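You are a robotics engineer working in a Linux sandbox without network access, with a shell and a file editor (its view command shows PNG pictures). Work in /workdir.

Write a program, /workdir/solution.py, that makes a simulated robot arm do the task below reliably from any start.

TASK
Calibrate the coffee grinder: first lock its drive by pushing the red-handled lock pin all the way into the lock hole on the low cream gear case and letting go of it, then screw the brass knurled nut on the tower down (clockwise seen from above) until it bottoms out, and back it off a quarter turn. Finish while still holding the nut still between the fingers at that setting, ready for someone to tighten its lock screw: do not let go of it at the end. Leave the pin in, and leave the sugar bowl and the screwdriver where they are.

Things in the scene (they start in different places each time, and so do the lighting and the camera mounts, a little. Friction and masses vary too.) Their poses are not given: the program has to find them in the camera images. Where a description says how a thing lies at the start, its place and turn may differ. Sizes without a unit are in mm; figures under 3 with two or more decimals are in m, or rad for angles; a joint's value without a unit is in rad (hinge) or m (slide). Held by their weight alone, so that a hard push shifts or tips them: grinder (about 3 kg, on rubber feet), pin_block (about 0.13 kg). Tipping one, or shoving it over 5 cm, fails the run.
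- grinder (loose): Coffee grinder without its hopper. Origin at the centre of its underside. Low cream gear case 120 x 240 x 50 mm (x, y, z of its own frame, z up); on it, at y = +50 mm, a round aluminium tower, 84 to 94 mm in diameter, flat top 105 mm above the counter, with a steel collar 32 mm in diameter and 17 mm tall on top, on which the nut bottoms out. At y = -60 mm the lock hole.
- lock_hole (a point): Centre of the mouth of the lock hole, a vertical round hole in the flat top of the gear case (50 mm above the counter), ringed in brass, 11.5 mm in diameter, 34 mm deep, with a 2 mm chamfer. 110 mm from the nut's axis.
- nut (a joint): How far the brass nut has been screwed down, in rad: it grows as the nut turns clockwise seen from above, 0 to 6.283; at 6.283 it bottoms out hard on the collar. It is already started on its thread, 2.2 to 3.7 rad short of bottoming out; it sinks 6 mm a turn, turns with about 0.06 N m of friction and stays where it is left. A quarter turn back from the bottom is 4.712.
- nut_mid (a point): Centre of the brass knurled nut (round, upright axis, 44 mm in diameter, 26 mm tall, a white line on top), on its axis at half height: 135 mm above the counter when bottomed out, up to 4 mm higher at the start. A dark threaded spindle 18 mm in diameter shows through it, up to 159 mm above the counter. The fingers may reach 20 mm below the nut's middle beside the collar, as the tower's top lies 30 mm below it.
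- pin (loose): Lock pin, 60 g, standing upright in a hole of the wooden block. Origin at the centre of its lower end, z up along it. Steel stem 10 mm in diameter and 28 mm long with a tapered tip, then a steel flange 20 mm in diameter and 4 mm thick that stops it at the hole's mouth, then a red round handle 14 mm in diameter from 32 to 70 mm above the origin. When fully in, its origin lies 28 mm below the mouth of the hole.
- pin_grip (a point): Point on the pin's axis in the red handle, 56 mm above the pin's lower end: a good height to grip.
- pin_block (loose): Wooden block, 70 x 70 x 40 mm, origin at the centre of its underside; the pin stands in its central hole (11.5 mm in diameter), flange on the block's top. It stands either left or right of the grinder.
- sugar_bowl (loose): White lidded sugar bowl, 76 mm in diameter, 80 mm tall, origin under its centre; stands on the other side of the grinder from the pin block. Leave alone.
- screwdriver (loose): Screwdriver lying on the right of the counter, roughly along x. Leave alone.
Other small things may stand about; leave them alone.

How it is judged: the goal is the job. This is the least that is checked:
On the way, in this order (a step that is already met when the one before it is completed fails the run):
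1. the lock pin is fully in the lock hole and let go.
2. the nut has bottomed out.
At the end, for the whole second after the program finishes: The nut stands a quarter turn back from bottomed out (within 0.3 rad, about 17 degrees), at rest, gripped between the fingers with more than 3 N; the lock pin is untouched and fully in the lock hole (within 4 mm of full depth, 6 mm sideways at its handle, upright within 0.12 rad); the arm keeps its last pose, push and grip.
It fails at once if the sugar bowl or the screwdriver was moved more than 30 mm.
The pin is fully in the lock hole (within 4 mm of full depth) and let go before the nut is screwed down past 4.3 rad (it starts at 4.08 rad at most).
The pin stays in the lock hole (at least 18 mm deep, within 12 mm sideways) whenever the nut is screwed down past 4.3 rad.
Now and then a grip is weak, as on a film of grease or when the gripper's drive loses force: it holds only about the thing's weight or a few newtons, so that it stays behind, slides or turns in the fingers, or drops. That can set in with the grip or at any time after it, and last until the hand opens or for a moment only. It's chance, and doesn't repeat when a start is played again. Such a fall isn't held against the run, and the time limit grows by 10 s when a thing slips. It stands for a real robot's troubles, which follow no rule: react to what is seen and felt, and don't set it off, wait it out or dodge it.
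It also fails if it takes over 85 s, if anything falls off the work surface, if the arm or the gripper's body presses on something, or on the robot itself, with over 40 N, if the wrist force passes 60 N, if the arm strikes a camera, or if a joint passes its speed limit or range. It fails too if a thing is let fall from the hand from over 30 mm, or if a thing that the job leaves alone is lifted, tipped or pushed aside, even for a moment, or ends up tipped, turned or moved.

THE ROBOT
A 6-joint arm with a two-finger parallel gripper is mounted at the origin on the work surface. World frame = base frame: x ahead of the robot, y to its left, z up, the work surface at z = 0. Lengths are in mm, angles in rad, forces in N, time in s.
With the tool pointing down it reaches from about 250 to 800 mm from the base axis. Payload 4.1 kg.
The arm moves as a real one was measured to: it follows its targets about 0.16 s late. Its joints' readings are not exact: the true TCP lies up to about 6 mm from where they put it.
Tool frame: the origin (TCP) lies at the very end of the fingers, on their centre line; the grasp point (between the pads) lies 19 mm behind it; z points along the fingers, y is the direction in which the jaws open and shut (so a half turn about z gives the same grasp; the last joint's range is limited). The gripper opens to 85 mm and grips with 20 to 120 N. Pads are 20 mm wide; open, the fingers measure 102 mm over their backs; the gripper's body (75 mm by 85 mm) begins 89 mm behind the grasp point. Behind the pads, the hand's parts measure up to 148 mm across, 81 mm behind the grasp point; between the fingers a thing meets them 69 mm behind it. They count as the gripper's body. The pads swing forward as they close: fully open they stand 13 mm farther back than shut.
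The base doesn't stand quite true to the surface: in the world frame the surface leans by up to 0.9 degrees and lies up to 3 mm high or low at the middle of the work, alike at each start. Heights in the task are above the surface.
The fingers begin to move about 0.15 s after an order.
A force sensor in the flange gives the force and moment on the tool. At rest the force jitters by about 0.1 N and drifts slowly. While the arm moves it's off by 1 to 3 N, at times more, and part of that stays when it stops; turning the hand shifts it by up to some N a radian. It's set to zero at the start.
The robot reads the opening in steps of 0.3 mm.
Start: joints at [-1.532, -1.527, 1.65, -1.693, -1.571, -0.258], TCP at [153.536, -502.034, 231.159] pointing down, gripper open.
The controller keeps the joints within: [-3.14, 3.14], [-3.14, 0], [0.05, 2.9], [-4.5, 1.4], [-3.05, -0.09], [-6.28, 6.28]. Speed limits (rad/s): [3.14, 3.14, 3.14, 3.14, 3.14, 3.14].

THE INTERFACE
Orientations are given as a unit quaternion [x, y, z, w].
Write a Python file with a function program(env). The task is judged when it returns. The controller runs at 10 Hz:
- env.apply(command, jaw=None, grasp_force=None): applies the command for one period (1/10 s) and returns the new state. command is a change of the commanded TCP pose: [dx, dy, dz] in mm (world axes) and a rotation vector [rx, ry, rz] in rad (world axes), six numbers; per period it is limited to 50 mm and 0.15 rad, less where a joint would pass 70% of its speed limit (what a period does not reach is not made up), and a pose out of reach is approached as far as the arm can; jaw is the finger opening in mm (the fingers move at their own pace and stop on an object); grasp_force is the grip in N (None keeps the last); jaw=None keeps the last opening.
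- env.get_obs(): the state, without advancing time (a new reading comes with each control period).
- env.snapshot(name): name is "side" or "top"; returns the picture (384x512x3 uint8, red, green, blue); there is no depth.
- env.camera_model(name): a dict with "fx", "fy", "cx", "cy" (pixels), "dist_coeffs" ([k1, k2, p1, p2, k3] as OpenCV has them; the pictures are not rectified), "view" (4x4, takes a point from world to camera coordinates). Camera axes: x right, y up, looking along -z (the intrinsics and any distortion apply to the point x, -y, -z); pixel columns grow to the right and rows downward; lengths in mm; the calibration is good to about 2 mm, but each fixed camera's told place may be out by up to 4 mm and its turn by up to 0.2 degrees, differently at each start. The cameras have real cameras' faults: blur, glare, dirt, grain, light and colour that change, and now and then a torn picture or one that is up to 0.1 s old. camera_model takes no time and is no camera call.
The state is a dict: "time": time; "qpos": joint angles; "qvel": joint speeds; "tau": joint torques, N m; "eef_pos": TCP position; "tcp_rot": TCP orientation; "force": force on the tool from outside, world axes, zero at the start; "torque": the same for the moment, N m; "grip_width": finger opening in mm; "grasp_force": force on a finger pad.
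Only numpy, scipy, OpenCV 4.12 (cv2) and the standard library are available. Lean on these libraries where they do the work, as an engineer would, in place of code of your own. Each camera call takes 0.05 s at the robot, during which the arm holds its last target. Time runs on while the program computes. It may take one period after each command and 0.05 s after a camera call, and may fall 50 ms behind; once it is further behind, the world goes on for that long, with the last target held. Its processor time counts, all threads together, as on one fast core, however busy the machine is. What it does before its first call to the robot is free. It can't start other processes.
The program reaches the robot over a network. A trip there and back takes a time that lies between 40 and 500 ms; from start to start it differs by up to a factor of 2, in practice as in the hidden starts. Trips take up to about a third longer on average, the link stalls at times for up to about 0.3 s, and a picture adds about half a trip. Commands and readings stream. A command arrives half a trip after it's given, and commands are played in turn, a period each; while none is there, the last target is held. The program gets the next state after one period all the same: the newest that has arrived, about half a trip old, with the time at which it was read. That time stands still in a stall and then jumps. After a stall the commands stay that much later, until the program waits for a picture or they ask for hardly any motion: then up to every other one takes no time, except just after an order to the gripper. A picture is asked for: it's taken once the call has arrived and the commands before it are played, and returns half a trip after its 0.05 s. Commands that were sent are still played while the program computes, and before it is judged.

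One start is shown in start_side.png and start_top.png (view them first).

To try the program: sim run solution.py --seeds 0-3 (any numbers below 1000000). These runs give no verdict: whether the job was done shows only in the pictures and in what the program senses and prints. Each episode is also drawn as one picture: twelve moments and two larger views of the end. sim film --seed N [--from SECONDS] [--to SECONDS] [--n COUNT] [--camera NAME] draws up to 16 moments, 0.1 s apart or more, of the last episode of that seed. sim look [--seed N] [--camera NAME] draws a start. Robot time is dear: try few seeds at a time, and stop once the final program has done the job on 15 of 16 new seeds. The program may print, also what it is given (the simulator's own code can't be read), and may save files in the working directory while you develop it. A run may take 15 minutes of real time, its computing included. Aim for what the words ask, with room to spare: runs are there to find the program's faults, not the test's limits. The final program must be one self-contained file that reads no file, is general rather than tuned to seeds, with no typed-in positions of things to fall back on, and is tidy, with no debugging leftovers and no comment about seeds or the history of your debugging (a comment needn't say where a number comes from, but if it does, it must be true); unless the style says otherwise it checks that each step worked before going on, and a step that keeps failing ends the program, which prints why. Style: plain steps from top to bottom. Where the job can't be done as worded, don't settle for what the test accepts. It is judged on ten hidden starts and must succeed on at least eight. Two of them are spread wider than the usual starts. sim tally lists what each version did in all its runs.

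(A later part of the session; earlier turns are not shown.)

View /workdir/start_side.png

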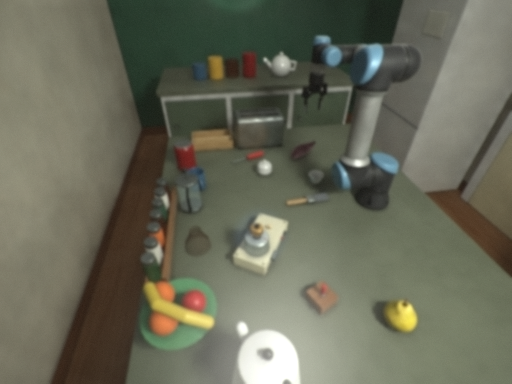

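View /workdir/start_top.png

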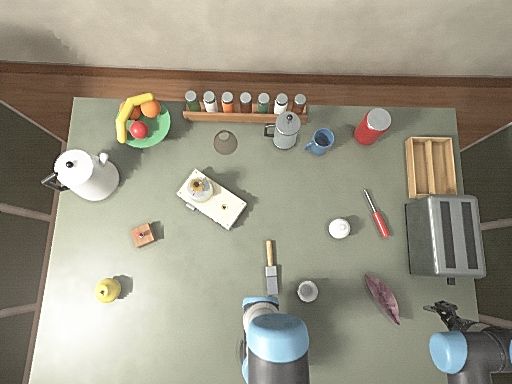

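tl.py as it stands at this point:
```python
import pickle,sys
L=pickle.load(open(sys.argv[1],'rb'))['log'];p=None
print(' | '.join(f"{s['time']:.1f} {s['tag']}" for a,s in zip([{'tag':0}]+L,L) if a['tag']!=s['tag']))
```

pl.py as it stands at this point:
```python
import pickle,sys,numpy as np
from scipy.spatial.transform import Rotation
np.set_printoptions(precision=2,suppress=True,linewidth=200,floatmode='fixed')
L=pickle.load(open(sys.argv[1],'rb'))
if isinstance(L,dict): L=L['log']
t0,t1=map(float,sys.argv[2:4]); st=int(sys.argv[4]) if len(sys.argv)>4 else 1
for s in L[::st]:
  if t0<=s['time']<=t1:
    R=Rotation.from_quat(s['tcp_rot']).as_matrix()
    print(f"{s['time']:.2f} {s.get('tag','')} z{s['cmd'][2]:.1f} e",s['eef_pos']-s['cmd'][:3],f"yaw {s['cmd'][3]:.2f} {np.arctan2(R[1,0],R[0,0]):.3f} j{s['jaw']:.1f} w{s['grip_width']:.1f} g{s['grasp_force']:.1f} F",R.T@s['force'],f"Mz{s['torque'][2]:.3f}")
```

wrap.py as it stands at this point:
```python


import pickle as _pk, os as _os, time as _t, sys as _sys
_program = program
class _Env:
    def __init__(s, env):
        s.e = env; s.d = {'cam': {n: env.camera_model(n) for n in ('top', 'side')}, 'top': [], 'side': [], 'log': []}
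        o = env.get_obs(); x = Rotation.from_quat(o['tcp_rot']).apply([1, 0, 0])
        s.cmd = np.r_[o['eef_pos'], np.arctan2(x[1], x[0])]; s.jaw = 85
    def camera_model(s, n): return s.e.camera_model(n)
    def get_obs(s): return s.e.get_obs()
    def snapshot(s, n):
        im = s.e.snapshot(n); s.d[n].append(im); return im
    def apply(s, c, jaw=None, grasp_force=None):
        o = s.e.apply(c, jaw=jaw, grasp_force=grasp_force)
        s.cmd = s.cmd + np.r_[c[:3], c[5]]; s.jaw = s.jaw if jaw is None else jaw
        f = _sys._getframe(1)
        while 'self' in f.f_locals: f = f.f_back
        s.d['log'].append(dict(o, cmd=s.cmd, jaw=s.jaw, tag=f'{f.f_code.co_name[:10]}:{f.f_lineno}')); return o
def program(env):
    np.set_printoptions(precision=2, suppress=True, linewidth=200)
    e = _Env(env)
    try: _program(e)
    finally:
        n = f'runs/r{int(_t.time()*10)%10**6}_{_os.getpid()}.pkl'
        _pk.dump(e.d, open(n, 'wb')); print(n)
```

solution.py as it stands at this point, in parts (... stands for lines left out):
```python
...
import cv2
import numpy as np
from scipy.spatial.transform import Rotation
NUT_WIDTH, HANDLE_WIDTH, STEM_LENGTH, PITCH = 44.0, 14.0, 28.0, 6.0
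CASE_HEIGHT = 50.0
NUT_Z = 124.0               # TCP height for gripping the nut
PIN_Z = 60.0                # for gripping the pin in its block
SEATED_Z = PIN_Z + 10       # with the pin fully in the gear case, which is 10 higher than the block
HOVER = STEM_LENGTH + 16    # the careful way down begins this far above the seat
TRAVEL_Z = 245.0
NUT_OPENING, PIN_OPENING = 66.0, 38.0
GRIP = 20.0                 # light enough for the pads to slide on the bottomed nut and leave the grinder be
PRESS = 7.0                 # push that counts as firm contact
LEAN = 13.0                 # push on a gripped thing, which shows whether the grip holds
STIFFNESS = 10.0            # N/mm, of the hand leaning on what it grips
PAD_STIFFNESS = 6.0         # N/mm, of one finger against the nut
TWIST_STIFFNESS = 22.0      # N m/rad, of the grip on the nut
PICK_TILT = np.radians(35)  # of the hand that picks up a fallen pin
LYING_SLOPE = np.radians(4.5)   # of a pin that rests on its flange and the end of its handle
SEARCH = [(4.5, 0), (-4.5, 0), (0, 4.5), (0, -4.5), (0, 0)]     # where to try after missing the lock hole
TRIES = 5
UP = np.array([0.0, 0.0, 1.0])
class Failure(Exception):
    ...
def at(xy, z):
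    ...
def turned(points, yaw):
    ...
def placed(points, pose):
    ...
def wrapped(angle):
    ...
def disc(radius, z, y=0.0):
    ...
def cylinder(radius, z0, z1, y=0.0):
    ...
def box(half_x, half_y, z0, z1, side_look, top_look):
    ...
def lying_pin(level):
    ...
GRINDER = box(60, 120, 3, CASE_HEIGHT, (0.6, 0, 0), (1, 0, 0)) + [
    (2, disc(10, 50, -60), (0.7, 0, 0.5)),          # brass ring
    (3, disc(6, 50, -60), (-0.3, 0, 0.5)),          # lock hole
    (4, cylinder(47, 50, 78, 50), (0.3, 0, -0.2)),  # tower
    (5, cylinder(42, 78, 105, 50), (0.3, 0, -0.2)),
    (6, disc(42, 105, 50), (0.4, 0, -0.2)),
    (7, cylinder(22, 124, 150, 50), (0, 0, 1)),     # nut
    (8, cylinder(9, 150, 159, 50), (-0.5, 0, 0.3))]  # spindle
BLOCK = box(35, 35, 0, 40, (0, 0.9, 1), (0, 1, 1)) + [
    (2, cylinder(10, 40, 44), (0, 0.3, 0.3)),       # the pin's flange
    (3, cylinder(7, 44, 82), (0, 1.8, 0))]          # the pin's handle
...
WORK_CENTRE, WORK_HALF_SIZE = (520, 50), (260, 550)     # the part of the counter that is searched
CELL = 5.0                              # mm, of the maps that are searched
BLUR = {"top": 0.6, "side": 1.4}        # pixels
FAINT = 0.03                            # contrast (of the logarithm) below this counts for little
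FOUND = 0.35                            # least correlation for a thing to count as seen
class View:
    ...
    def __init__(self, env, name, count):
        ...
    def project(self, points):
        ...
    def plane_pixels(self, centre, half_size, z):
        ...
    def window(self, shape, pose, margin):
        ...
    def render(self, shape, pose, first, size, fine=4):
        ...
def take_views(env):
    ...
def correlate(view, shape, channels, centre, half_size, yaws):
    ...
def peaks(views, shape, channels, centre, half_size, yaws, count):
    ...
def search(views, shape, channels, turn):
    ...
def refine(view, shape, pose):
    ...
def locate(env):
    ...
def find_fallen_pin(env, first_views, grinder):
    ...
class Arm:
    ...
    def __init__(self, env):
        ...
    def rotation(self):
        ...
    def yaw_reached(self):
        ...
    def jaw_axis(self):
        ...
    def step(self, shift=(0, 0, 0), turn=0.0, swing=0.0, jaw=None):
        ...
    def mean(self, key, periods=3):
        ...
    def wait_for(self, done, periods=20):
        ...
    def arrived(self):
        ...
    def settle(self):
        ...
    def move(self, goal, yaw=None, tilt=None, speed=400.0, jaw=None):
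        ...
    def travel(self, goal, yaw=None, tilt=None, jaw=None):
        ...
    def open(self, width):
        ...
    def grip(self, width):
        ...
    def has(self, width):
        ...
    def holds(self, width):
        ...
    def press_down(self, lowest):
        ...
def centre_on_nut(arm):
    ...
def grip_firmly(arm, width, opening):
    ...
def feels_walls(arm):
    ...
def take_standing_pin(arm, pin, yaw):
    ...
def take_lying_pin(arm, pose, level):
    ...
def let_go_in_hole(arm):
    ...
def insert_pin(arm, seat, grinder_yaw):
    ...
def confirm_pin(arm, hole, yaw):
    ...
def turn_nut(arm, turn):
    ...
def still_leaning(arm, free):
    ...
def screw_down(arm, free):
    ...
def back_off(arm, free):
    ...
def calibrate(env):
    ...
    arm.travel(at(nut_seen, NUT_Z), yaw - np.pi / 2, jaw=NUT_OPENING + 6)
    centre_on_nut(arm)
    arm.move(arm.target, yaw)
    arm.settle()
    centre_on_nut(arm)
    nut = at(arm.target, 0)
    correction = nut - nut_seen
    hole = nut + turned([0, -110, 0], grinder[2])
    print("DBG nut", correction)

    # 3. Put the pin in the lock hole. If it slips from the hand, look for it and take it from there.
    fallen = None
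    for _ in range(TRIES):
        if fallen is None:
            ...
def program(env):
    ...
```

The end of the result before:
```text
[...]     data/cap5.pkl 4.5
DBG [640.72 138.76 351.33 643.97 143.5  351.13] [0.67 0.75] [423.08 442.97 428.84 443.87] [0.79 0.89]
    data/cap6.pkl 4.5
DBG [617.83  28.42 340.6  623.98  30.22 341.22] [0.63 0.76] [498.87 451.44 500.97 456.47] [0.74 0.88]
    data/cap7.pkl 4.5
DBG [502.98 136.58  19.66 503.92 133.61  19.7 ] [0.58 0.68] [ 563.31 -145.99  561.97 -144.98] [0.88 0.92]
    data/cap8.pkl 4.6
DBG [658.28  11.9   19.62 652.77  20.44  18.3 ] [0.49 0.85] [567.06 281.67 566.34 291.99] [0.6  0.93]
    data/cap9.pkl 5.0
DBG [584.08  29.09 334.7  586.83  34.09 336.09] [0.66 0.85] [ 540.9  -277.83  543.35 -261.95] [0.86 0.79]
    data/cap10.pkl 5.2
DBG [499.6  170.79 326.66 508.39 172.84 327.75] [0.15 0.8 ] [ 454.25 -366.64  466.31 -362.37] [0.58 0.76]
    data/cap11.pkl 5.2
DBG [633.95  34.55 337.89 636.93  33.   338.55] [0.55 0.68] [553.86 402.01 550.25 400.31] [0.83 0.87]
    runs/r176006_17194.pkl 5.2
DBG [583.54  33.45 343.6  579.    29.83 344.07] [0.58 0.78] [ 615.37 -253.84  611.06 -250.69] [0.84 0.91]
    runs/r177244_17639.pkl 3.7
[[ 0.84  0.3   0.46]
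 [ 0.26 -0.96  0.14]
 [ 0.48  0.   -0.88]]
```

```bash
cd /workdir; python3 - <<'E'
s=open('wrap.py').read()
s=s.replace('''        o = s.e.apply(c, jaw=jaw''','''        f = _sys._getframe(1); names = []
        while f: names.append(f.f_code.co_name); f = f.f_back
        o0 = s.d['log'][-1] if s.d['log'] else None
        if 'drop' in FAULT and o0 and 10 < o0['grip_width'] < 15 and s.cmd[2] > FAULT.get('z', 240) or s.n:
            s.n += 1
            if s.n == FAULT['drop']: jaw = 20; print('INJECT drop', o0['time'])
            if s.n == FAULT['drop'] + 4: jaw = 0; s.n = 0; del FAULT['drop']
        for key in ('back_off', 'screw_down'):
            if key in FAULT and (key in names or s.m.get(key)):
                s.m[key] = s.m.get(key, 0) + 1
                if s.m[key] == FAULT[key]: jaw = 44.5; print('INJECT', key, o0['time'])
                if s.m[key] == FAULT[key] + 3: jaw = 0; del FAULT[key]
        o = s.e.apply(c, jaw=jaw''').replace("s.jaw = 85","s.jaw = 85; s.n = 0; s.m = {}")
open('wrap.py','w').write(s)
E
cat > mk.sh <<'E'
# mk.sh name 'FAULT dict' [sed expr]
( sed "${3:-}" solution.py; echo "FAULT = $2"; cat wrap.py ) > $1
E
sh mk.sh d1.py "{'drop':8}"; sh mk.sh d2.py "{'back_off':10}" 's/hole = nut + turned(\[0, -110/hole = nut + turned([-7, -110/';  sh mk.sh d3.py "{'screw_down':20}" 's/hole = nut + turned(\[0, -110/hole = nut + turned([2.5, -107.5/'
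(sim run d1.py --seeds 12-13 > o1 &  sim run d2.py --seeds 14 > o2 & sim run d3.py --seeds 15 > o3; wait); cat o1 o2 o3 | grep -v printed
```

```text
seed 12: ran (78.14 s, 1.97 s of it while the program computed)
  peaks (forces smoothed over 0.04 s; joint_speed as a share of its limit): {'wrist_N': 41.55, 'joint_speed': 0.55}
    DBG [633.95  34.55 337.89 636.93  33.   338.55] [0.55 0.68] [553.86 402.01 550.25 400.31] [0.83 0.87]
    DBG probe 43.4 1.5 0.2
    DBG probe 47.2 -1.5 -1.8
    DBG nut [0.45 1.78 0.  ]
    INJECT drop 25.0167
    The pin slipped from the hand: looking for it.
    DBG fallen 0.0 [515.   120.    -0.16] [0.88 0.88] -143.9660350254906 34.83148542262823
    DBG fallen 50.0 [530. 170.   0.] [0.08 0.88] -148.78823677869082 86.80981138885606
    DBG stop True [-0.5  -0.93  6.09] 55.9917
    DBG walls 11.817277966632162
    DBG bottom 3.4800000000000018 1.037040262616306 8.17458995043086 72.4
    DBG back 14.09061286927044
    Done: the pin is in, and the nut is held a quarter turn back from the bottom.
    runs/r182916_22666.pkl
seed 13: stopped at 34.46 s: the arm or the gripper's body pressed on something with over 40 N (gripper body on nut_c0) (34.46 s, 1.97 s of it while the program computed)
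  peaks (forces smoothed over 0.04 s; joint_speed as a share of its limit): {'wrist_N': 52.32, 'joint_speed': 0.41}
    DBG [583.54  33.45 343.6  579.    29.83 344.07] [0.58 0.78] [ 615.37 -253.84  611.06 -250.69] [0.84 0.91]
    DBG probe 47.7 -2.8 -2.3
    DBG probe 50.9 -1.5 -3.7
    DBG nut [3.27 2.92 0.  ]
    INJECT drop 23.9583
    The pin slipped from the hand: looking for it.
    DBG fallen 0.0 [490.  100.    2.3] [0.87 0.87] -106.81049150218463 39.934089969759604
    DBG fallen 50.0 [ 610.   -245.      4.66] [0.43 0.52] 105.36773539843698 -257.39636596993773
    runs/r181791_22667.pkl
seed 12 drawn, picture: /workdir/pics/film_28_12.png
seed 13 drawn, picture: /workdir/pics/film_28_13.png
2 run
seed 14: ran (70.27 s, 1.08 s of it while the program computed)
  peaks (forces smoothed over 0.04 s; joint_speed as a share of its limit): {'wrist_N': 26.13, 'joint_speed': 0.47}
    DBG [501.73 143.56  24.73 503.63 134.92  24.51] [0.57 0.74] [558.02 330.05 563.19 333.35] [0.79 0.9 ]
    DBG probe 52.0 -3.2 -4.5
    DBG probe 45.3 -4.8 -1.4
    DBG nut [3.54 3.19 0.  ]
    The grip is weak: gripping again.
    DBG stop True [ 1.06  0.14 27.77] 33.975
    DBG walls 0.4703311193401948
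    The pin missed the hole: trying beside it.
    DBG stop True [6.79 1.83 0.17] 43.6833
    DBG walls 11.823295151568164
    DBG bottom 3.0000000000000018 0.9187390672586668 10.718500266270222 57.275
    INJECT back_off 58.8833
    The grip on the nut slipped: starting over.
    DBG bottom 0.9000000000000007 0.7651020475946284 10.383762574169168 64.3833
    DBG back 13.654402050945748
    Done: the pin is in, and the nut is held a quarter turn back from the bottom.
    runs/r182726_22665.pkl
seed 14 drawn, picture: /workdir/pics/film_30_14.png
1 run
seed 15: ran (67.63 s, 1.68 s of it while the program computed)
  peaks (forces smoothed over 0.04 s; joint_speed as a share of its limit): {'wrist_N': 29.67, 'joint_speed': 0.43}
    DBG [595.65  82.47 328.87 595.66  85.34 329.14] [0.53 0.78] [ 457.06 -138.56  451.86 -131.29] [0.85 0.77]
    DBG probe 53.7 -5.3 -5.7
    DBG probe 50.1 -1.8 -3.4
    DBG nut [ 6.63 -0.06  0.  ]
    The grip is weak: gripping again.
    DBG stop True [ 0.97 -0.15 26.  ] 32.425
    DBG walls 1.3366083397642035
    The pin missed the hole: trying beside it.
    DBG stop True [ 4.72 -2.5  26.34] 36.2
    DBG walls 0.9850570439608248
    The pin missed the hole: trying beside it.
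    DBG stop True [-3.05 -0.68 -1.43] 45.5333
    DBG walls 14.372225266914104
    INJECT screw_down 54.7333
    The grip on the nut slipped: starting over.
    DBG bottom 2.100000000000002 0.9052089221986065 8.259674979765354 62.025
    DBG back 16.05060683523556
    Done: the pin is in, and the nut is held a quarter turn back from the bottom.
    runs/r182761_22668.pkl
seed 15 drawn, picture: /workdir/pics/film_29_15.png
1 run
```

View /workdir/pics/film_28_12.png

View /workdir/pics/film_28_13.png

```bash
cd /workdir; python3 tl.py runs/r182916_22666.pkl; python3 pl.py runs/r182761_22668.pkl 31 33| cut -c1-140; python3 pl.py runs/r182916_22666.pkl 39 44| cut -c1-140;  python3 pl.py runs/r182916_22666.pkl 49 57 3| cut -c1-140
```

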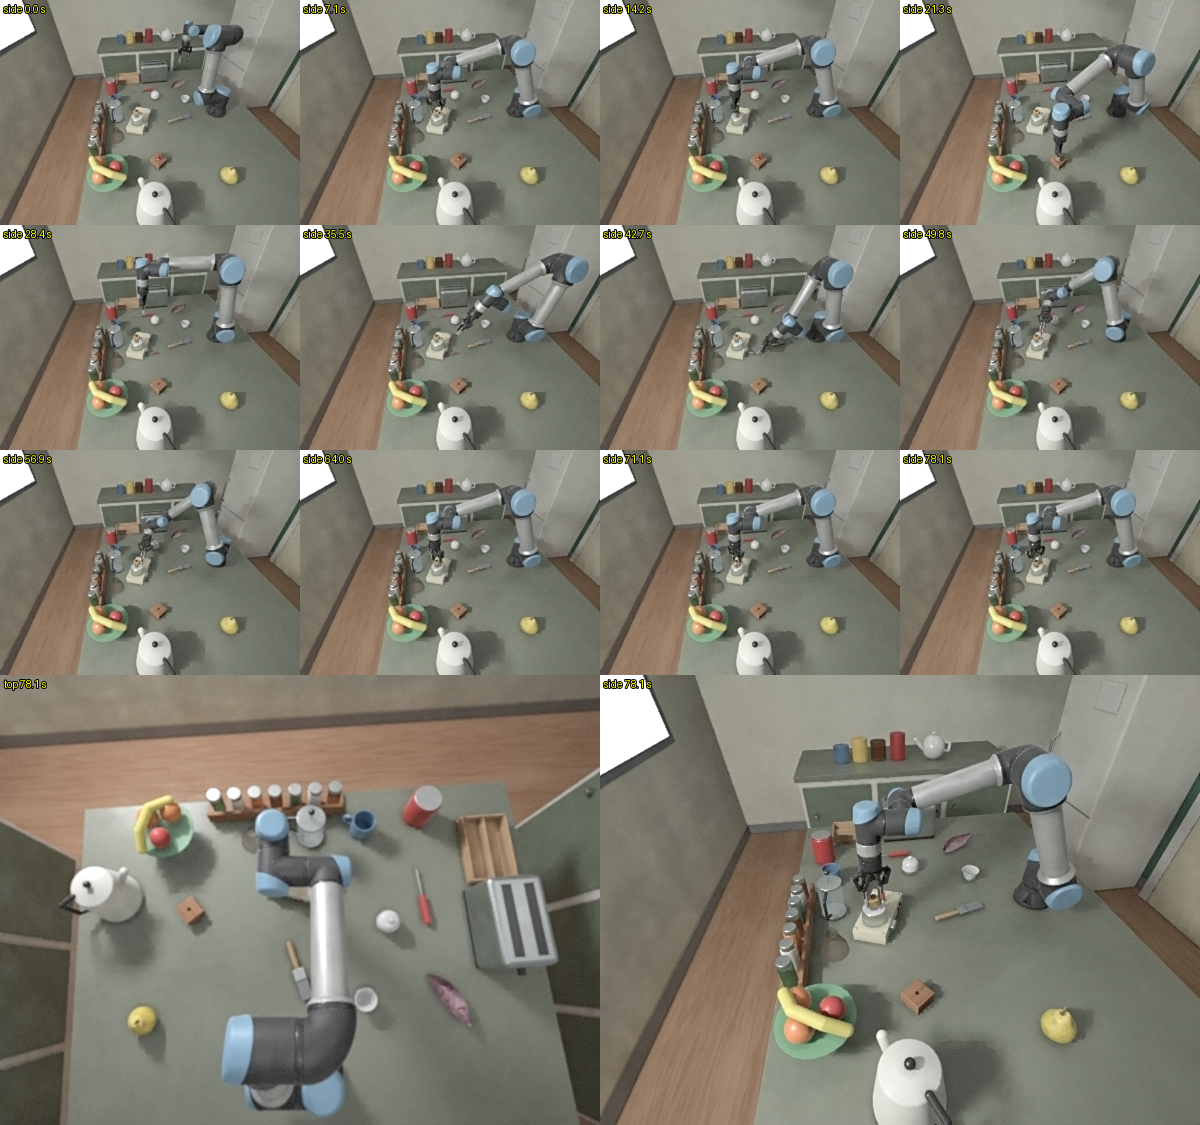

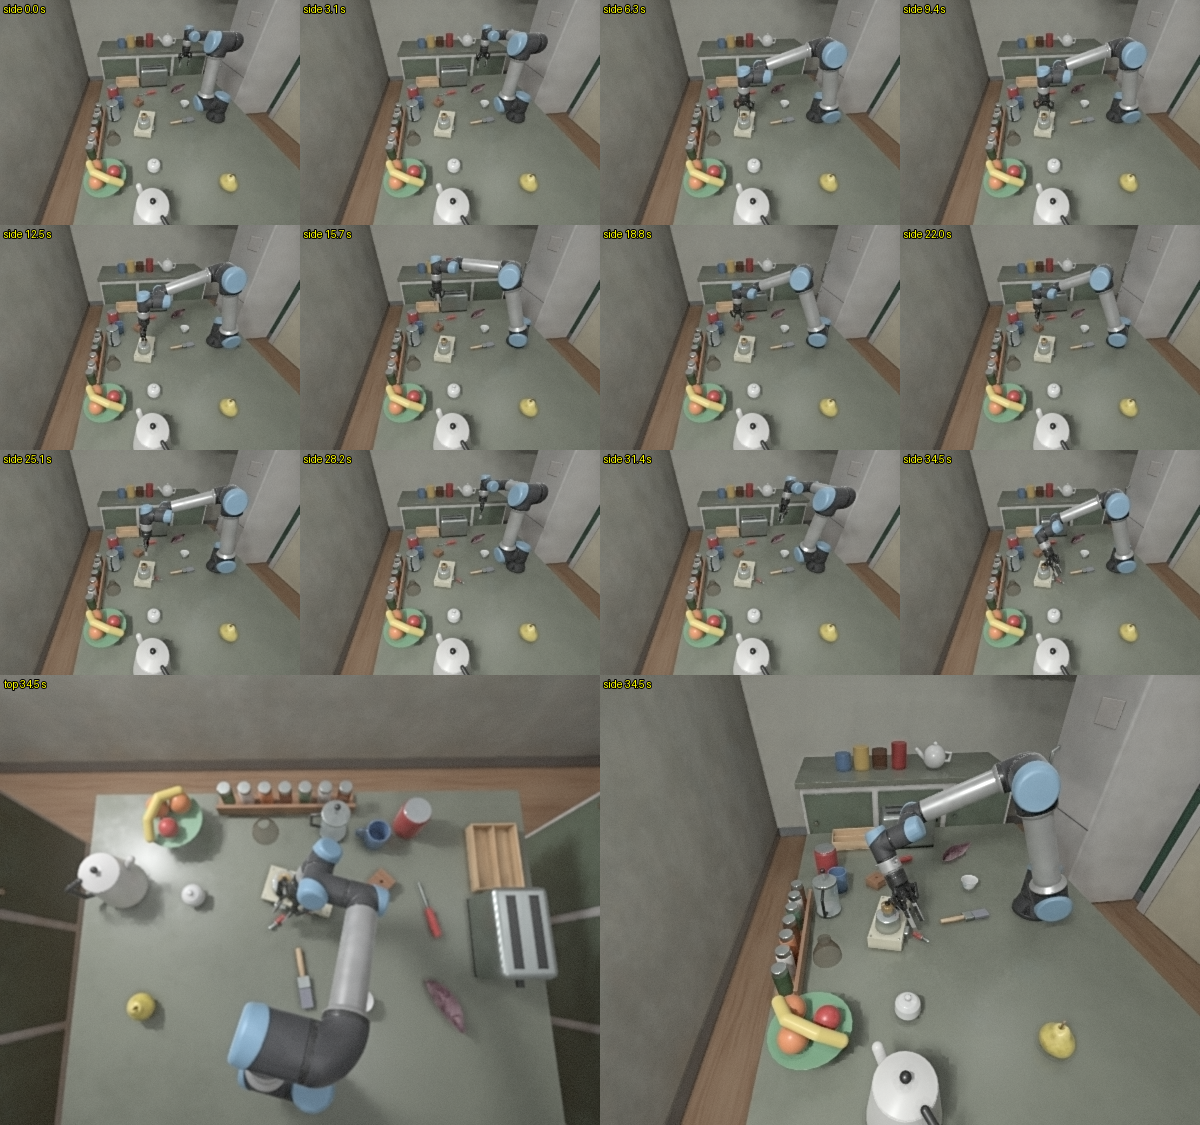

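```text
2.3 calibrate:567 | 6.3 centre_on_:390 | 9.0 centre_on_:400 | 9.1 centre_on_:401 | 9.5 calibrate:569 | 11.0 calibrate:570 | 11.5 centre_on_:390 | 13.8 centre_on_:400 | 13.9 centre_on_:401 | 14.4 take_stand:444 | 18.2 take_stand:445 | 18.9 take_stand:446 | 19.5 take_stand:447 | 21.0 take_stand:448 | 21.5 grip_firml:410 | 21.8 grip_firml:411 | 21.9 grip_firml:412 | 22.0 grip_firml:413 | 22.6 grip_firml:414 | 22.7 grip_firml:415 | 23.0 take_stand:451 | 23.7 calibrate:587 | 24.4 calibrate:590 | 27.2 calibrate:594 | 32.8 take_lying:456 | 36.8 take_lying:457 | 40.9 take_lying:459 | 41.4 take_lying:460 | 41.5 take_lying:462 | 42.2 take_lying:463 | 42.6 take_lying:467 | 43.1 calibrate:587 | 44.0 calibrate:590 | 48.7 insert_pin:484 | 56.1 let_go_in_:472 | 56.2 feels_wall:432 | 56.3 feels_wall:433 | 56.6 feels_wall:434 | 56.7 feels_wall:435 | 56.9 feels_wall:432 | 57.0 feels_wall:433 | 57.4 feels_wall:434 | 57.5 feels_wall:435 | 57.7 feels_wall:436 | 57.8 let_go_in_:475 | 58.2 let_go_in_:476 | 58.3 let_go_in_:477 | 58.9 calibrate:602 | 64.2 grip_firml:410 | 64.5 grip_firml:411 | 64.6 grip_firml:412 | 64.7 grip_firml:413 | 65.2 grip_firml:414 | 65.3 grip_firml:415 | 65.5 screw_down:525 | 65.8 turn_nut:515 | 71.6 screw_down:532 | 72.2 screw_down:533 | 72.5 turn_nut:515 | 72.6 screw_down:539 | 72.7 screw_down:540 | 72.8 screw_down:541 | 73.2 turn_nut:515 | 75.6 back_off:552 | 76.1 calibrate:617 | 76.2 calibrate:619
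31.02 insert_pin:484 z99.9 e [-0.03  0.01  1.82] yaw -0.54 -0.543 j0.0 w12.2 g22.8 F [-2.12  1.16 -0.39] Mz-0.006
31.11 insert_pin:484 z99.2 e [-0.02  0.01  1.99] yaw -0.54 -0.543 j0.0 w12.2 g22.8 F [-2.32  0.53 -0.65] Mz0.014
31.22 insert_pin:484 z98.7 e [-0.04 -0.01  1.84] yaw -0.54 -0.543 j0.0 w12.2 g22.8 F [-2.51  0.30 -0.51] Mz0.029
31.31 insert_pin:484 z98.0 e [-0.02 -0.00  1.98] yaw -0.54 -0.543 j0.0 w12.2 g22.8 F [-2.17  0.65 -0.67] Mz0.031
31.43 insert_pin:484 z97.5 e [-0.02  0.00  1.74] yaw -0.54 -0.543 j0.0 w12.2 g22.8 F [-2.34  0.50 -0.29] Mz0.026
31.52 insert_pin:484 z96.8 e [-0.03  0.01  1.94] yaw -0.54 -0.543 j0.0 w12.2 g22.8 F [-2.14  0.85 -0.77] Mz0.017
31.62 insert_pin:484 z96.2 e [-0.03  0.01  1.92] yaw -0.54 -0.543 j0.0 w12.2 g22.8 F [-2.30  1.32 -0.42] Mz0.013
31.73 insert_pin:484 z95.7 e [-0.02  0.00  1.89] yaw -0.54 -0.543 j0.0 w12.2 g22.8 F [-2.05  0.96 -0.61] Mz0.018
31.83 insert_pin:484 z95.1 e [0.01 0.00 1.86] yaw -0.54 -0.543 j0.0 w12.2 g23.0 F [-2.65  0.86 -3.69] Mz0.011
31.93 insert_pin:484 z94.4 e [ 0.19 -0.06  2.19] yaw -0.54 -0.543 j0.0 w12.2 g23.4 F [-3.13  1.53 -7.38] Mz0.014
32.02 insert_pin:484 z94.4 e [ 0.38 -0.10  1.96] yaw -0.54 -0.543 j0.0 w12.2 g23.7 F [ -3.32   1.88 -11.03] Mz0.014
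32.13 insert_pin:484 z94.4 e [ 0.56 -0.14  1.65] yaw -0.54 -0.543 j0.0 w12.2 g24.1 F [ -3.86   1.82 -15.21] Mz0.021
32.23 insert_pin:484 z94.4 e [ 0.68 -0.17  1.47] yaw -0.54 -0.543 j0.0 w12.2 g24.3 F [ -4.08   2.19 -17.74] Mz0.022
32.33 insert_pin:484 z94.4 e [ 0.69 -0.07  1.53] yaw -0.54 -0.543 j0.0 w12.2 g24.4 F [ -3.46   1.35 -18.37] Mz-0.005
32.42 insert_pin:484 z94.4 e [ 0.75 -0.08  1.57] yaw -0.54 -0.543 j0.0 w12.2 g24.4 F [ -3.69   1.63 -18.49] Mz0.031
32.51 let_go_in_:472 z97.9 e [ 0.78 -0.09 -1.94] yaw -0.54 -0.543 j0.0 w12.2 g24.4 F [ -3.45   1.56 -18.93] Mz0.008
32.62 feels_wall:432 z97.9 e [ 2.19  2.00 -1.95] yaw -0.54 -0.543 j0.0 w12.2 g24.4 F [ -3.79   1.84 -19.19] Mz0.013
32.73 feels_wall:433 z97.9 e [ 1.94  2.07 -1.50] yaw -0.54 -0.543 j0.0 w12.2 g23.6 F [-3.19  0.90 -8.79] Mz0.013
32.83 feels_wall:433 z97.9 e [ 1.15  1.65 -0.75] yaw -0.54 -0.543 j0.0 w12.2 g22.8 F [-2.47  0.59 -0.12] Mz0.029
32.92 feels_wall:433 z97.9 e [ 0.39  0.66 -0.33] yaw -0.54 -0.543 j0.0 w12.2 g22.8 F [-2.13  0.96 -0.45] Mz0.001
39.00 take_lying:457 z14.0 e [-0.01 -0.00  1.84] yaw -0.16 -0.157 j38.0 w37.9 g0.0 F [ 1.46  1.77 -0.01] Mz-0.002
39.09 take_lying:457 z13.3 e [ 0.00 -0.00  1.98] yaw -0.16 -0.157 j38.0 w37.9 g0.0 F [ 1.40  1.54 -0.05] Mz-0.035
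39.19 take_lying:457 z12.8 e [-0.01  0.00  1.98] yaw -0.16 -0.157 j38.0 w37.9 g0.0 F [ 1.47  1.16 -0.47] Mz-0.045
39.30 take_lying:457 z12.3 e [-0.01  0.00  1.95] yaw -0.16 -0.157 j38.0 w37.9 g0.0 F [1.75 1.06 0.01] Mz-0.036
39.38 take_lying:457 z11.8 e [-0.01  0.02  2.03] yaw -0.16 -0.157 j38.0 w37.9 g0.0 F [1.42 1.55 0.13] Mz-0.022
39.49 take_lying:457 z11.3 e [-0.01 -0.00  1.88] yaw -0.16 -0.157 j38.0 w37.9 g0.0 F [1.37 1.19 0.06] Mz-0.023
39.58 take_lying:457 z10.7 e [-0.00 -0.01  2.01] yaw -0.16 -0.157 j38.0 w37.9 g0.0 F [1.37 1.19 0.52] Mz-0.026
39.69 take_lying:457 z10.2 e [-0.02  0.02  1.90] yaw -0.16 -0.157 j38.0 w37.9 g0.0 F [ 1.34  0.87 -0.07] Mz-0.031
39.77 take_lying:457 z9.6 e [0.01 0.01 2.11] yaw -0.16 -0.157 j38.0 w37.9 g0.0 F [1.26 1.46 0.07] Mz-0.012
39.90 take_lying:457 z9.3 e [-0.02  0.02  1.79] yaw -0.16 -0.157 j38.0 w37.9 g0.0 F [1.20 0.73 0.39] Mz-0.036
39.99 take_lying:457 z8.6 e [-0.00  0.01  2.01] yaw -0.16 -0.157 j38.0 w37.9 g0.0 F [ 1.11  1.10 -0.00] Mz-0.034
40.10 take_lying:457 z8.1 e [-0.02  0.02  1.91] yaw -0.16 -0.157 j38.0 w37.9 g0.0 F [0.75 1.20 0.04] Mz-0.018
40.17 take_lying:457 z7.5 e [-0.02  0.01  2.13] yaw -0.16 -0.157 j38.0 w37.9 g0.0 F [0.89 1.00 0.11] Mz-0.029
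40.29 take_lying:457 z7.1 e [0.09 0.02 2.02] yaw -0.16 -0.157 j38.0 w37.9 g2.2 F [ 1.03  1.22 -5.04] Mz-0.043
40.38 take_lying:457 z6.7 e [0.30 0.00 2.29] yaw -0.16 -0.157 j38.0 w37.9 g5.2 F [  0.88   2.54 -12.54] Mz-0.139
40.49 take_lying:457 z6.7 e [0.66 0.00 2.05] yaw -0.16 -0.157 j38.0 w37.9 g9.8 F [ -0.23   3.92 -24.47] Mz-0.292
40.59 take_lying:457 z6.7 e [1.22 0.02 1.93] yaw -0.16 -0.157 j38.0 w37.9 g13.3 F [ -0.91   4.46 -34.06] Mz-0.439
40.68 take_lying:457 z6.7 e [1.72 0.01 1.81] yaw -0.16 -0.157 j38.0 w37.9 g16.0 F [ -1.46   5.34 -40.96] Mz-0.569
40.79 take_lying:457 z6.7 e [2.13 0.01 1.78] yaw -0.16 -0.157 j38.0 w37.9 g16.1 F [  0.02   5.28 -40.30] Mz-0.583
40.89 take_lying:457 z6.7 e [2.17 0.00 1.83] yaw -0.16 -0.157 j38.0 w37.9 g14.0 F [  2.63   4.40 -32.93] Mz-0.428
40.94 take_lying:459 z7.3 e [ 2.08 -0.01  1.21] yaw -0.16 -0.157 j38.0 w37.9 g12.6 F [  4.32   3.42 -28.42] Mz-0.338
41.09 take_lying:459 z8.6 e [ 1.78 -0.04  0.03] yaw -0.16 -0.158 j38.0 w37.9 g8.7 F [  9.11   1.93 -15.10] Mz-0.080
41.19 take_lying:459 z9.9 e [ 1.65 -0.05 -1.18] yaw -0.16 -0.158 j38.0 w37.9 g7.0 F [10.82  1.14 -9.57] Mz0.010
41.29 take_lying:459 z10.5 e [ 1.44 -0.09 -1.70] yaw -0.16 -0.158 j38.0 w37.9 g4.3 F [10.76  0.35 -3.36] Mz0.056
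41.40 take_lying:460 z10.5 e [ 0.93 -0.07 -1.42] yaw -0.16 -0.158 j38.0 w37.9 g1.9 F [ 6.45  0.15 -0.50] Mz-0.010
41.49 take_lying:462 z10.5 e [ 0.33 -0.02 -1.11] yaw -0.16 -0.157 j0.0 w37.9 g0.3 F [ 1.61  1.24 -0.00] Mz-0.025
41.58 take_lying:462 z10.5 e [ 0.03  0.01 -0.68] yaw -0.16 -0.157 j0.0 w37.9 g0.0 F [0.31 1.30 0.28] Mz0.005
41.67 take_lying:462 z10.5 e [-0.01  0.01 -0.23] yaw -0.16 -0.157 j0.0 w37.9 g0.0 F [0.84 0.85 0.46] Mz-0.004
41.79 take_lying:462 z10.5 e [ 0.01  0.01 -0.02] yaw -0.16 -0.157 j0.0 w34.4 g0.0 F [0.34 0.70 0.41] Mz-0.001
41.88 take_lying:462 z10.5 e [0.01 0.03 0.00] yaw -0.16 -0.157 j0.0 w20.9 g0.4 F [ 0.93  0.18 -0.24] Mz0.106
42.00 take_lying:462 z10.5 e [0.12 0.08 0.19] yaw -0.16 -0.157 j0.0 w11.7 g21.7 F [ 0.88  0.55 -1.67] Mz0.065
42.10 take_lying:462 z10.5 e [0.11 0.07 0.18] yaw -0.16 -0.157 j0.0 w11.7 g21.7 F [ 1.35  0.54 -1.46] Mz0.048
42.19 take_lying:463 z10.5 e [0.12 0.06 0.19] yaw -0.16 -0.157 j0.0 w11.7 g21.7 F [ 1.05  0.58 -1.43] Mz0.058
42.29 take_lying:463 z10.5 e [0.12 0.07 0.17] yaw -0.16 -0.157 j0.0 w11.7 g21.7 F [ 1.45  0.58 -1.43] Mz0.067
42.38 take_lying:463 z10.5 e [0.10 0.07 0.18] yaw -0.16 -0.157 j0.0 w11.7 g21.7 F [ 1.17  0.28 -1.74] Mz0.075
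42.48 take_lying:463 z10.5 e [0.09 0.07 0.17] yaw -0.16 -0.157 j0.0 w11.7 g21.7 F [ 1.05  0.73 -1.46] Mz0.053
42.59 take_lying:467 z12.7 e [ 0.11  0.06 -2.04] yaw -0.16 -0.157 j0.0 w11.7 g21.7 F [ 1.20  0.44 -1.57] Mz0.060
42.70 take_lying:467 z17.2 e [ 0.07  0.06 -6.44] yaw -0.16 -0.157 j0.0 w11.7 g21.5 F [1.05 0.81 0.08] Mz0.038
42.79 take_lying:467 z23.9 e [ -0.08   0.01 -12.32] yaw -0.16 -0.157 j0.0 w11.7 g21.4 F [-0.23  1.46  0.92] Mz-0.011
42.90 take_lying:467 z28.3 e [ -0.10  -0.01 -13.63] yaw -0.16 -0.157 j0.0 w11.7 g21.4 F [0.69 2.16 2.08] Mz-0.037
42.99 take_lying:467 z30.5 e [ -0.05  -0.00 -11.34] yaw -0.16 -0.157 j0.0 w11.7 g21.4 F [0.16 1.64 1.85] Mz-0.018
43.08 calibrate:587 z39.5 e [  0.00   0.01 -15.95] yaw -0.16 -0.157 j0.0 w11.7 g21.4 F [0.54 1.53 0.88] Mz-0.012
43.20 calibrate:587 z57.3 e [ -0.03   0.02 -28.81] yaw -0.16 -0.157 j0.0 w11.7 g21.4 F [-0.52  0.80  1.41] Mz-0.030
43.29 calibrate:587 z84.1 e [ -0.11  -0.02 -50.21] yaw -0.16 -0.157 j0.0 w11.7 g21.3 F [-0.47  2.07  1.70] Mz-0.035
43.38 calibrate:587 z119.9 e [ -0.01  -0.02 -75.38] yaw -0.16 -0.157 j0.0 w11.7 g21.3 F [0.37 1.56 1.18] Mz-0.025
43.49 calibrate:587 z155.6 e [  0.51   0.01 -90.48] yaw -0.16 -0.157 j0.0 w11.7 g21.4 F [-0.33  1.67  1.79] Mz-0.036
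43.57 calibrate:587 z191.4 e [   0.85    0.01 -108.28] yaw -0.16 -0.157 j0.0 w11.7 g21.3 F [0.06 2.57 2.42] Mz-0.002
43.70 calibrate:587 z218.2 e [  1.58   0.09 -95.13] yaw -0.16 -0.157 j0.0 w11.7 g21.4 F [0.60 0.62 1.25] Mz-0.018
43.78 calibrate:587 z236.1 e [  1.97   0.10 -84.78] yaw -0.16 -0.157 j0.0 w11.7 g21.4 F [-1.21 -0.25  1.19] Mz-0.050
43.89 calibrate:587 z245.0 e [  1.94   0.12 -58.11] yaw -0.16 -0.157 j0.0 w11.7 g21.4 F [1.06 1.40 1.37] Mz-0.002
44.00 calibrate:590 z245.0 e [  0.56   1.25 -29.87] yaw -0.17 -0.157 j0.0 w11.7 g21.4 F [ 1.41  1.23 -0.98] Mz-0.040
49.20 insert_pin:484 z116.6 e [-0.03  0.01  2.26] yaw -1.95 -1.955 j0.0 w11.7 g21.4 F [-1.49  0.75  1.05] Mz0.045
49.42 insert_pin:484 z115.2 e [-0.03  0.01  2.29] yaw -1.95 -1.955 j0.0 w11.7 g21.4 F [-2.24  0.83  1.30] Mz0.040
49.79 insert_pin:484 z113.7 e [-0.04  0.00  2.03] yaw -1.95 -1.955 j0.0 w11.7 g21.4 F [-1.88  1.18  1.19] Mz0.023
50.08 insert_pin:484 z111.9 e [-0.04  0.01  1.80] yaw -1.95 -1.955 j0.0 w11.7 g21.4 F [-0.97  1.47  1.61] Mz0.011
50.39 insert_pin:484 z110.0 e [-0.04  0.03  1.83] yaw -1.95 -1.955 j0.0 w11.7 g21.4 F [-1.33  1.17  1.64] Mz0.030
50.68 insert_pin:484 z108.9 e [-0.03  0.00  1.06] yaw -1.95 -1.955 j0.0 w11.7 g21.4 F [-0.84  1.23  1.12] Mz0.008
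50.97 insert_pin:484 z106.7 e [ 0.08 -0.00  2.35] yaw -1.95 -1.955 j0.0 w11.7 g21.5 F [-3.53  1.97 -0.83] Mz0.126
51.30 insert_pin:484 z105.0 e [0.10 0.06 1.87] yaw -1.95 -1.955 j0.0 w11.7 g21.2 F [-2.47  3.19 -1.96] Mz0.511
51.59 insert_pin:484 z103.3 e [0.09 0.01 1.80] yaw -1.95 -1.956 j0.0 w11.7 g21.1 F [-0.83  3.71 -0.31] Mz0.566
51.89 insert_pin:484 z101.5 e [0.09 0.07 1.74] yaw -1.95 -1.956 j0.0 w11.7 g21.1 F [-0.92  2.61 -0.84] Mz0.447
52.19 insert_pin:484 z99.6 e [0.09 0.02 1.83] yaw -1.95 -1.955 j0.0 w11.7 g21.1 F [-0.35  2.25 -0.01] Mz0.375
52.49 insert_pin:484 z97.6 e [-0.06  0.01  1.95] yaw -1.95 -1.955 j0.0 w11.7 g21.2 F [-0.59  2.02  0.23] Mz0.301
52.77 insert_pin:484 z95.8 e [-0.12 -0.05  2.06] yaw -1.95 -1.955 j0.0 w11.7 g21.2 F [-0.78  2.07  0.39] Mz0.296
53.09 insert_pin:484 z94.0 e [0.01 0.05 1.88] yaw -1.95 -1.955 j0.0 w11.7 g21.2 F [-0.61  1.88 -0.05] Mz0.288
53.40 insert_pin:484 z92.2 e [0.02 0.03 1.80] yaw -1.95 -1.955 j0.0 w11.7 g21.2 F [-0.29  2.15  0.15] Mz0.247
53.67 insert_pin:484 z90.3 e [-0.09 -0.01  1.97] yaw -1.95 -1.955 j0.0 w11.7 g21.2 F [-1.01  1.99  0.21] Mz0.218
54.00 insert_pin:484 z88.5 e [-0.11 -0.02  1.87] yaw -1.95 -1.955 j0.0 w11.7 g21.2 F [-0.69  1.56  0.32] Mz0.232
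54.29 insert_pin:484 z86.9 e [-0.11 -0.03  1.68] yaw -1.95 -1.955 j0.0 w11.7 g21.2 F [-0.88  1.80  0.16] Mz0.246
54.56 insert_pin:484 z85.0 e [-0.09 -0.03  2.07] yaw -1.95 -1.955 j0.0 w11.7 g21.2 F [-0.83  1.76  0.15] Mz0.225
54.88 insert_pin:484 z83.1 e [0.02 0.06 2.01] yaw -1.95 -1.955 j0.0 w11.7 g21.2 F [0.07 1.91 0.17] Mz0.223
55.20 insert_pin:484 z81.4 e [-0.06 -0.03  1.74] yaw -1.95 -1.955 j0.0 w11.7 g21.3 F [ 0.12  1.72 -0.21] Mz0.149
55.49 insert_pin:484 z79.6 e [0.37 0.05 2.22] yaw -1.95 -1.955 j0.0 w11.7 g21.3 F [-7.20  2.63 -4.89] Mz0.471
55.79 insert_pin:484 z79.6 e [0.51 0.00 1.51] yaw -1.95 -1.952 j0.0 w11.7 g21.3 F [-13.85   1.81  -9.26] Mz0.309
56.08 let_go_in_:472 z83.1 e [ 0.52  0.04 -2.07] yaw -1.95 -1.952 j0.0 w11.7 g21.3 F [-15.77   3.96 -10.06] Mz0.800
56.38 feels_wall:433 z83.1 e [ 1.90 -0.86 -1.01] yaw -1.95 -1.954 j0.0 w11.7 g20.8 F [-0.01  0.39  0.30] Mz-0.151
56.69 feels_wall:435 z83.1 e [ 0.54 -0.52  0.24] yaw -1.95 -1.952 j0.0 w11.7 g22.0 F [ 0.50 -5.38  1.47] Mz-1.753
57.00 feels_wall:433 z83.1 e [-4.14  1.37  0.27] yaw -1.95 -1.952 j0.0 w11.7 g22.0 F [ 0.59 -5.21  1.41] Mz-1.791
```

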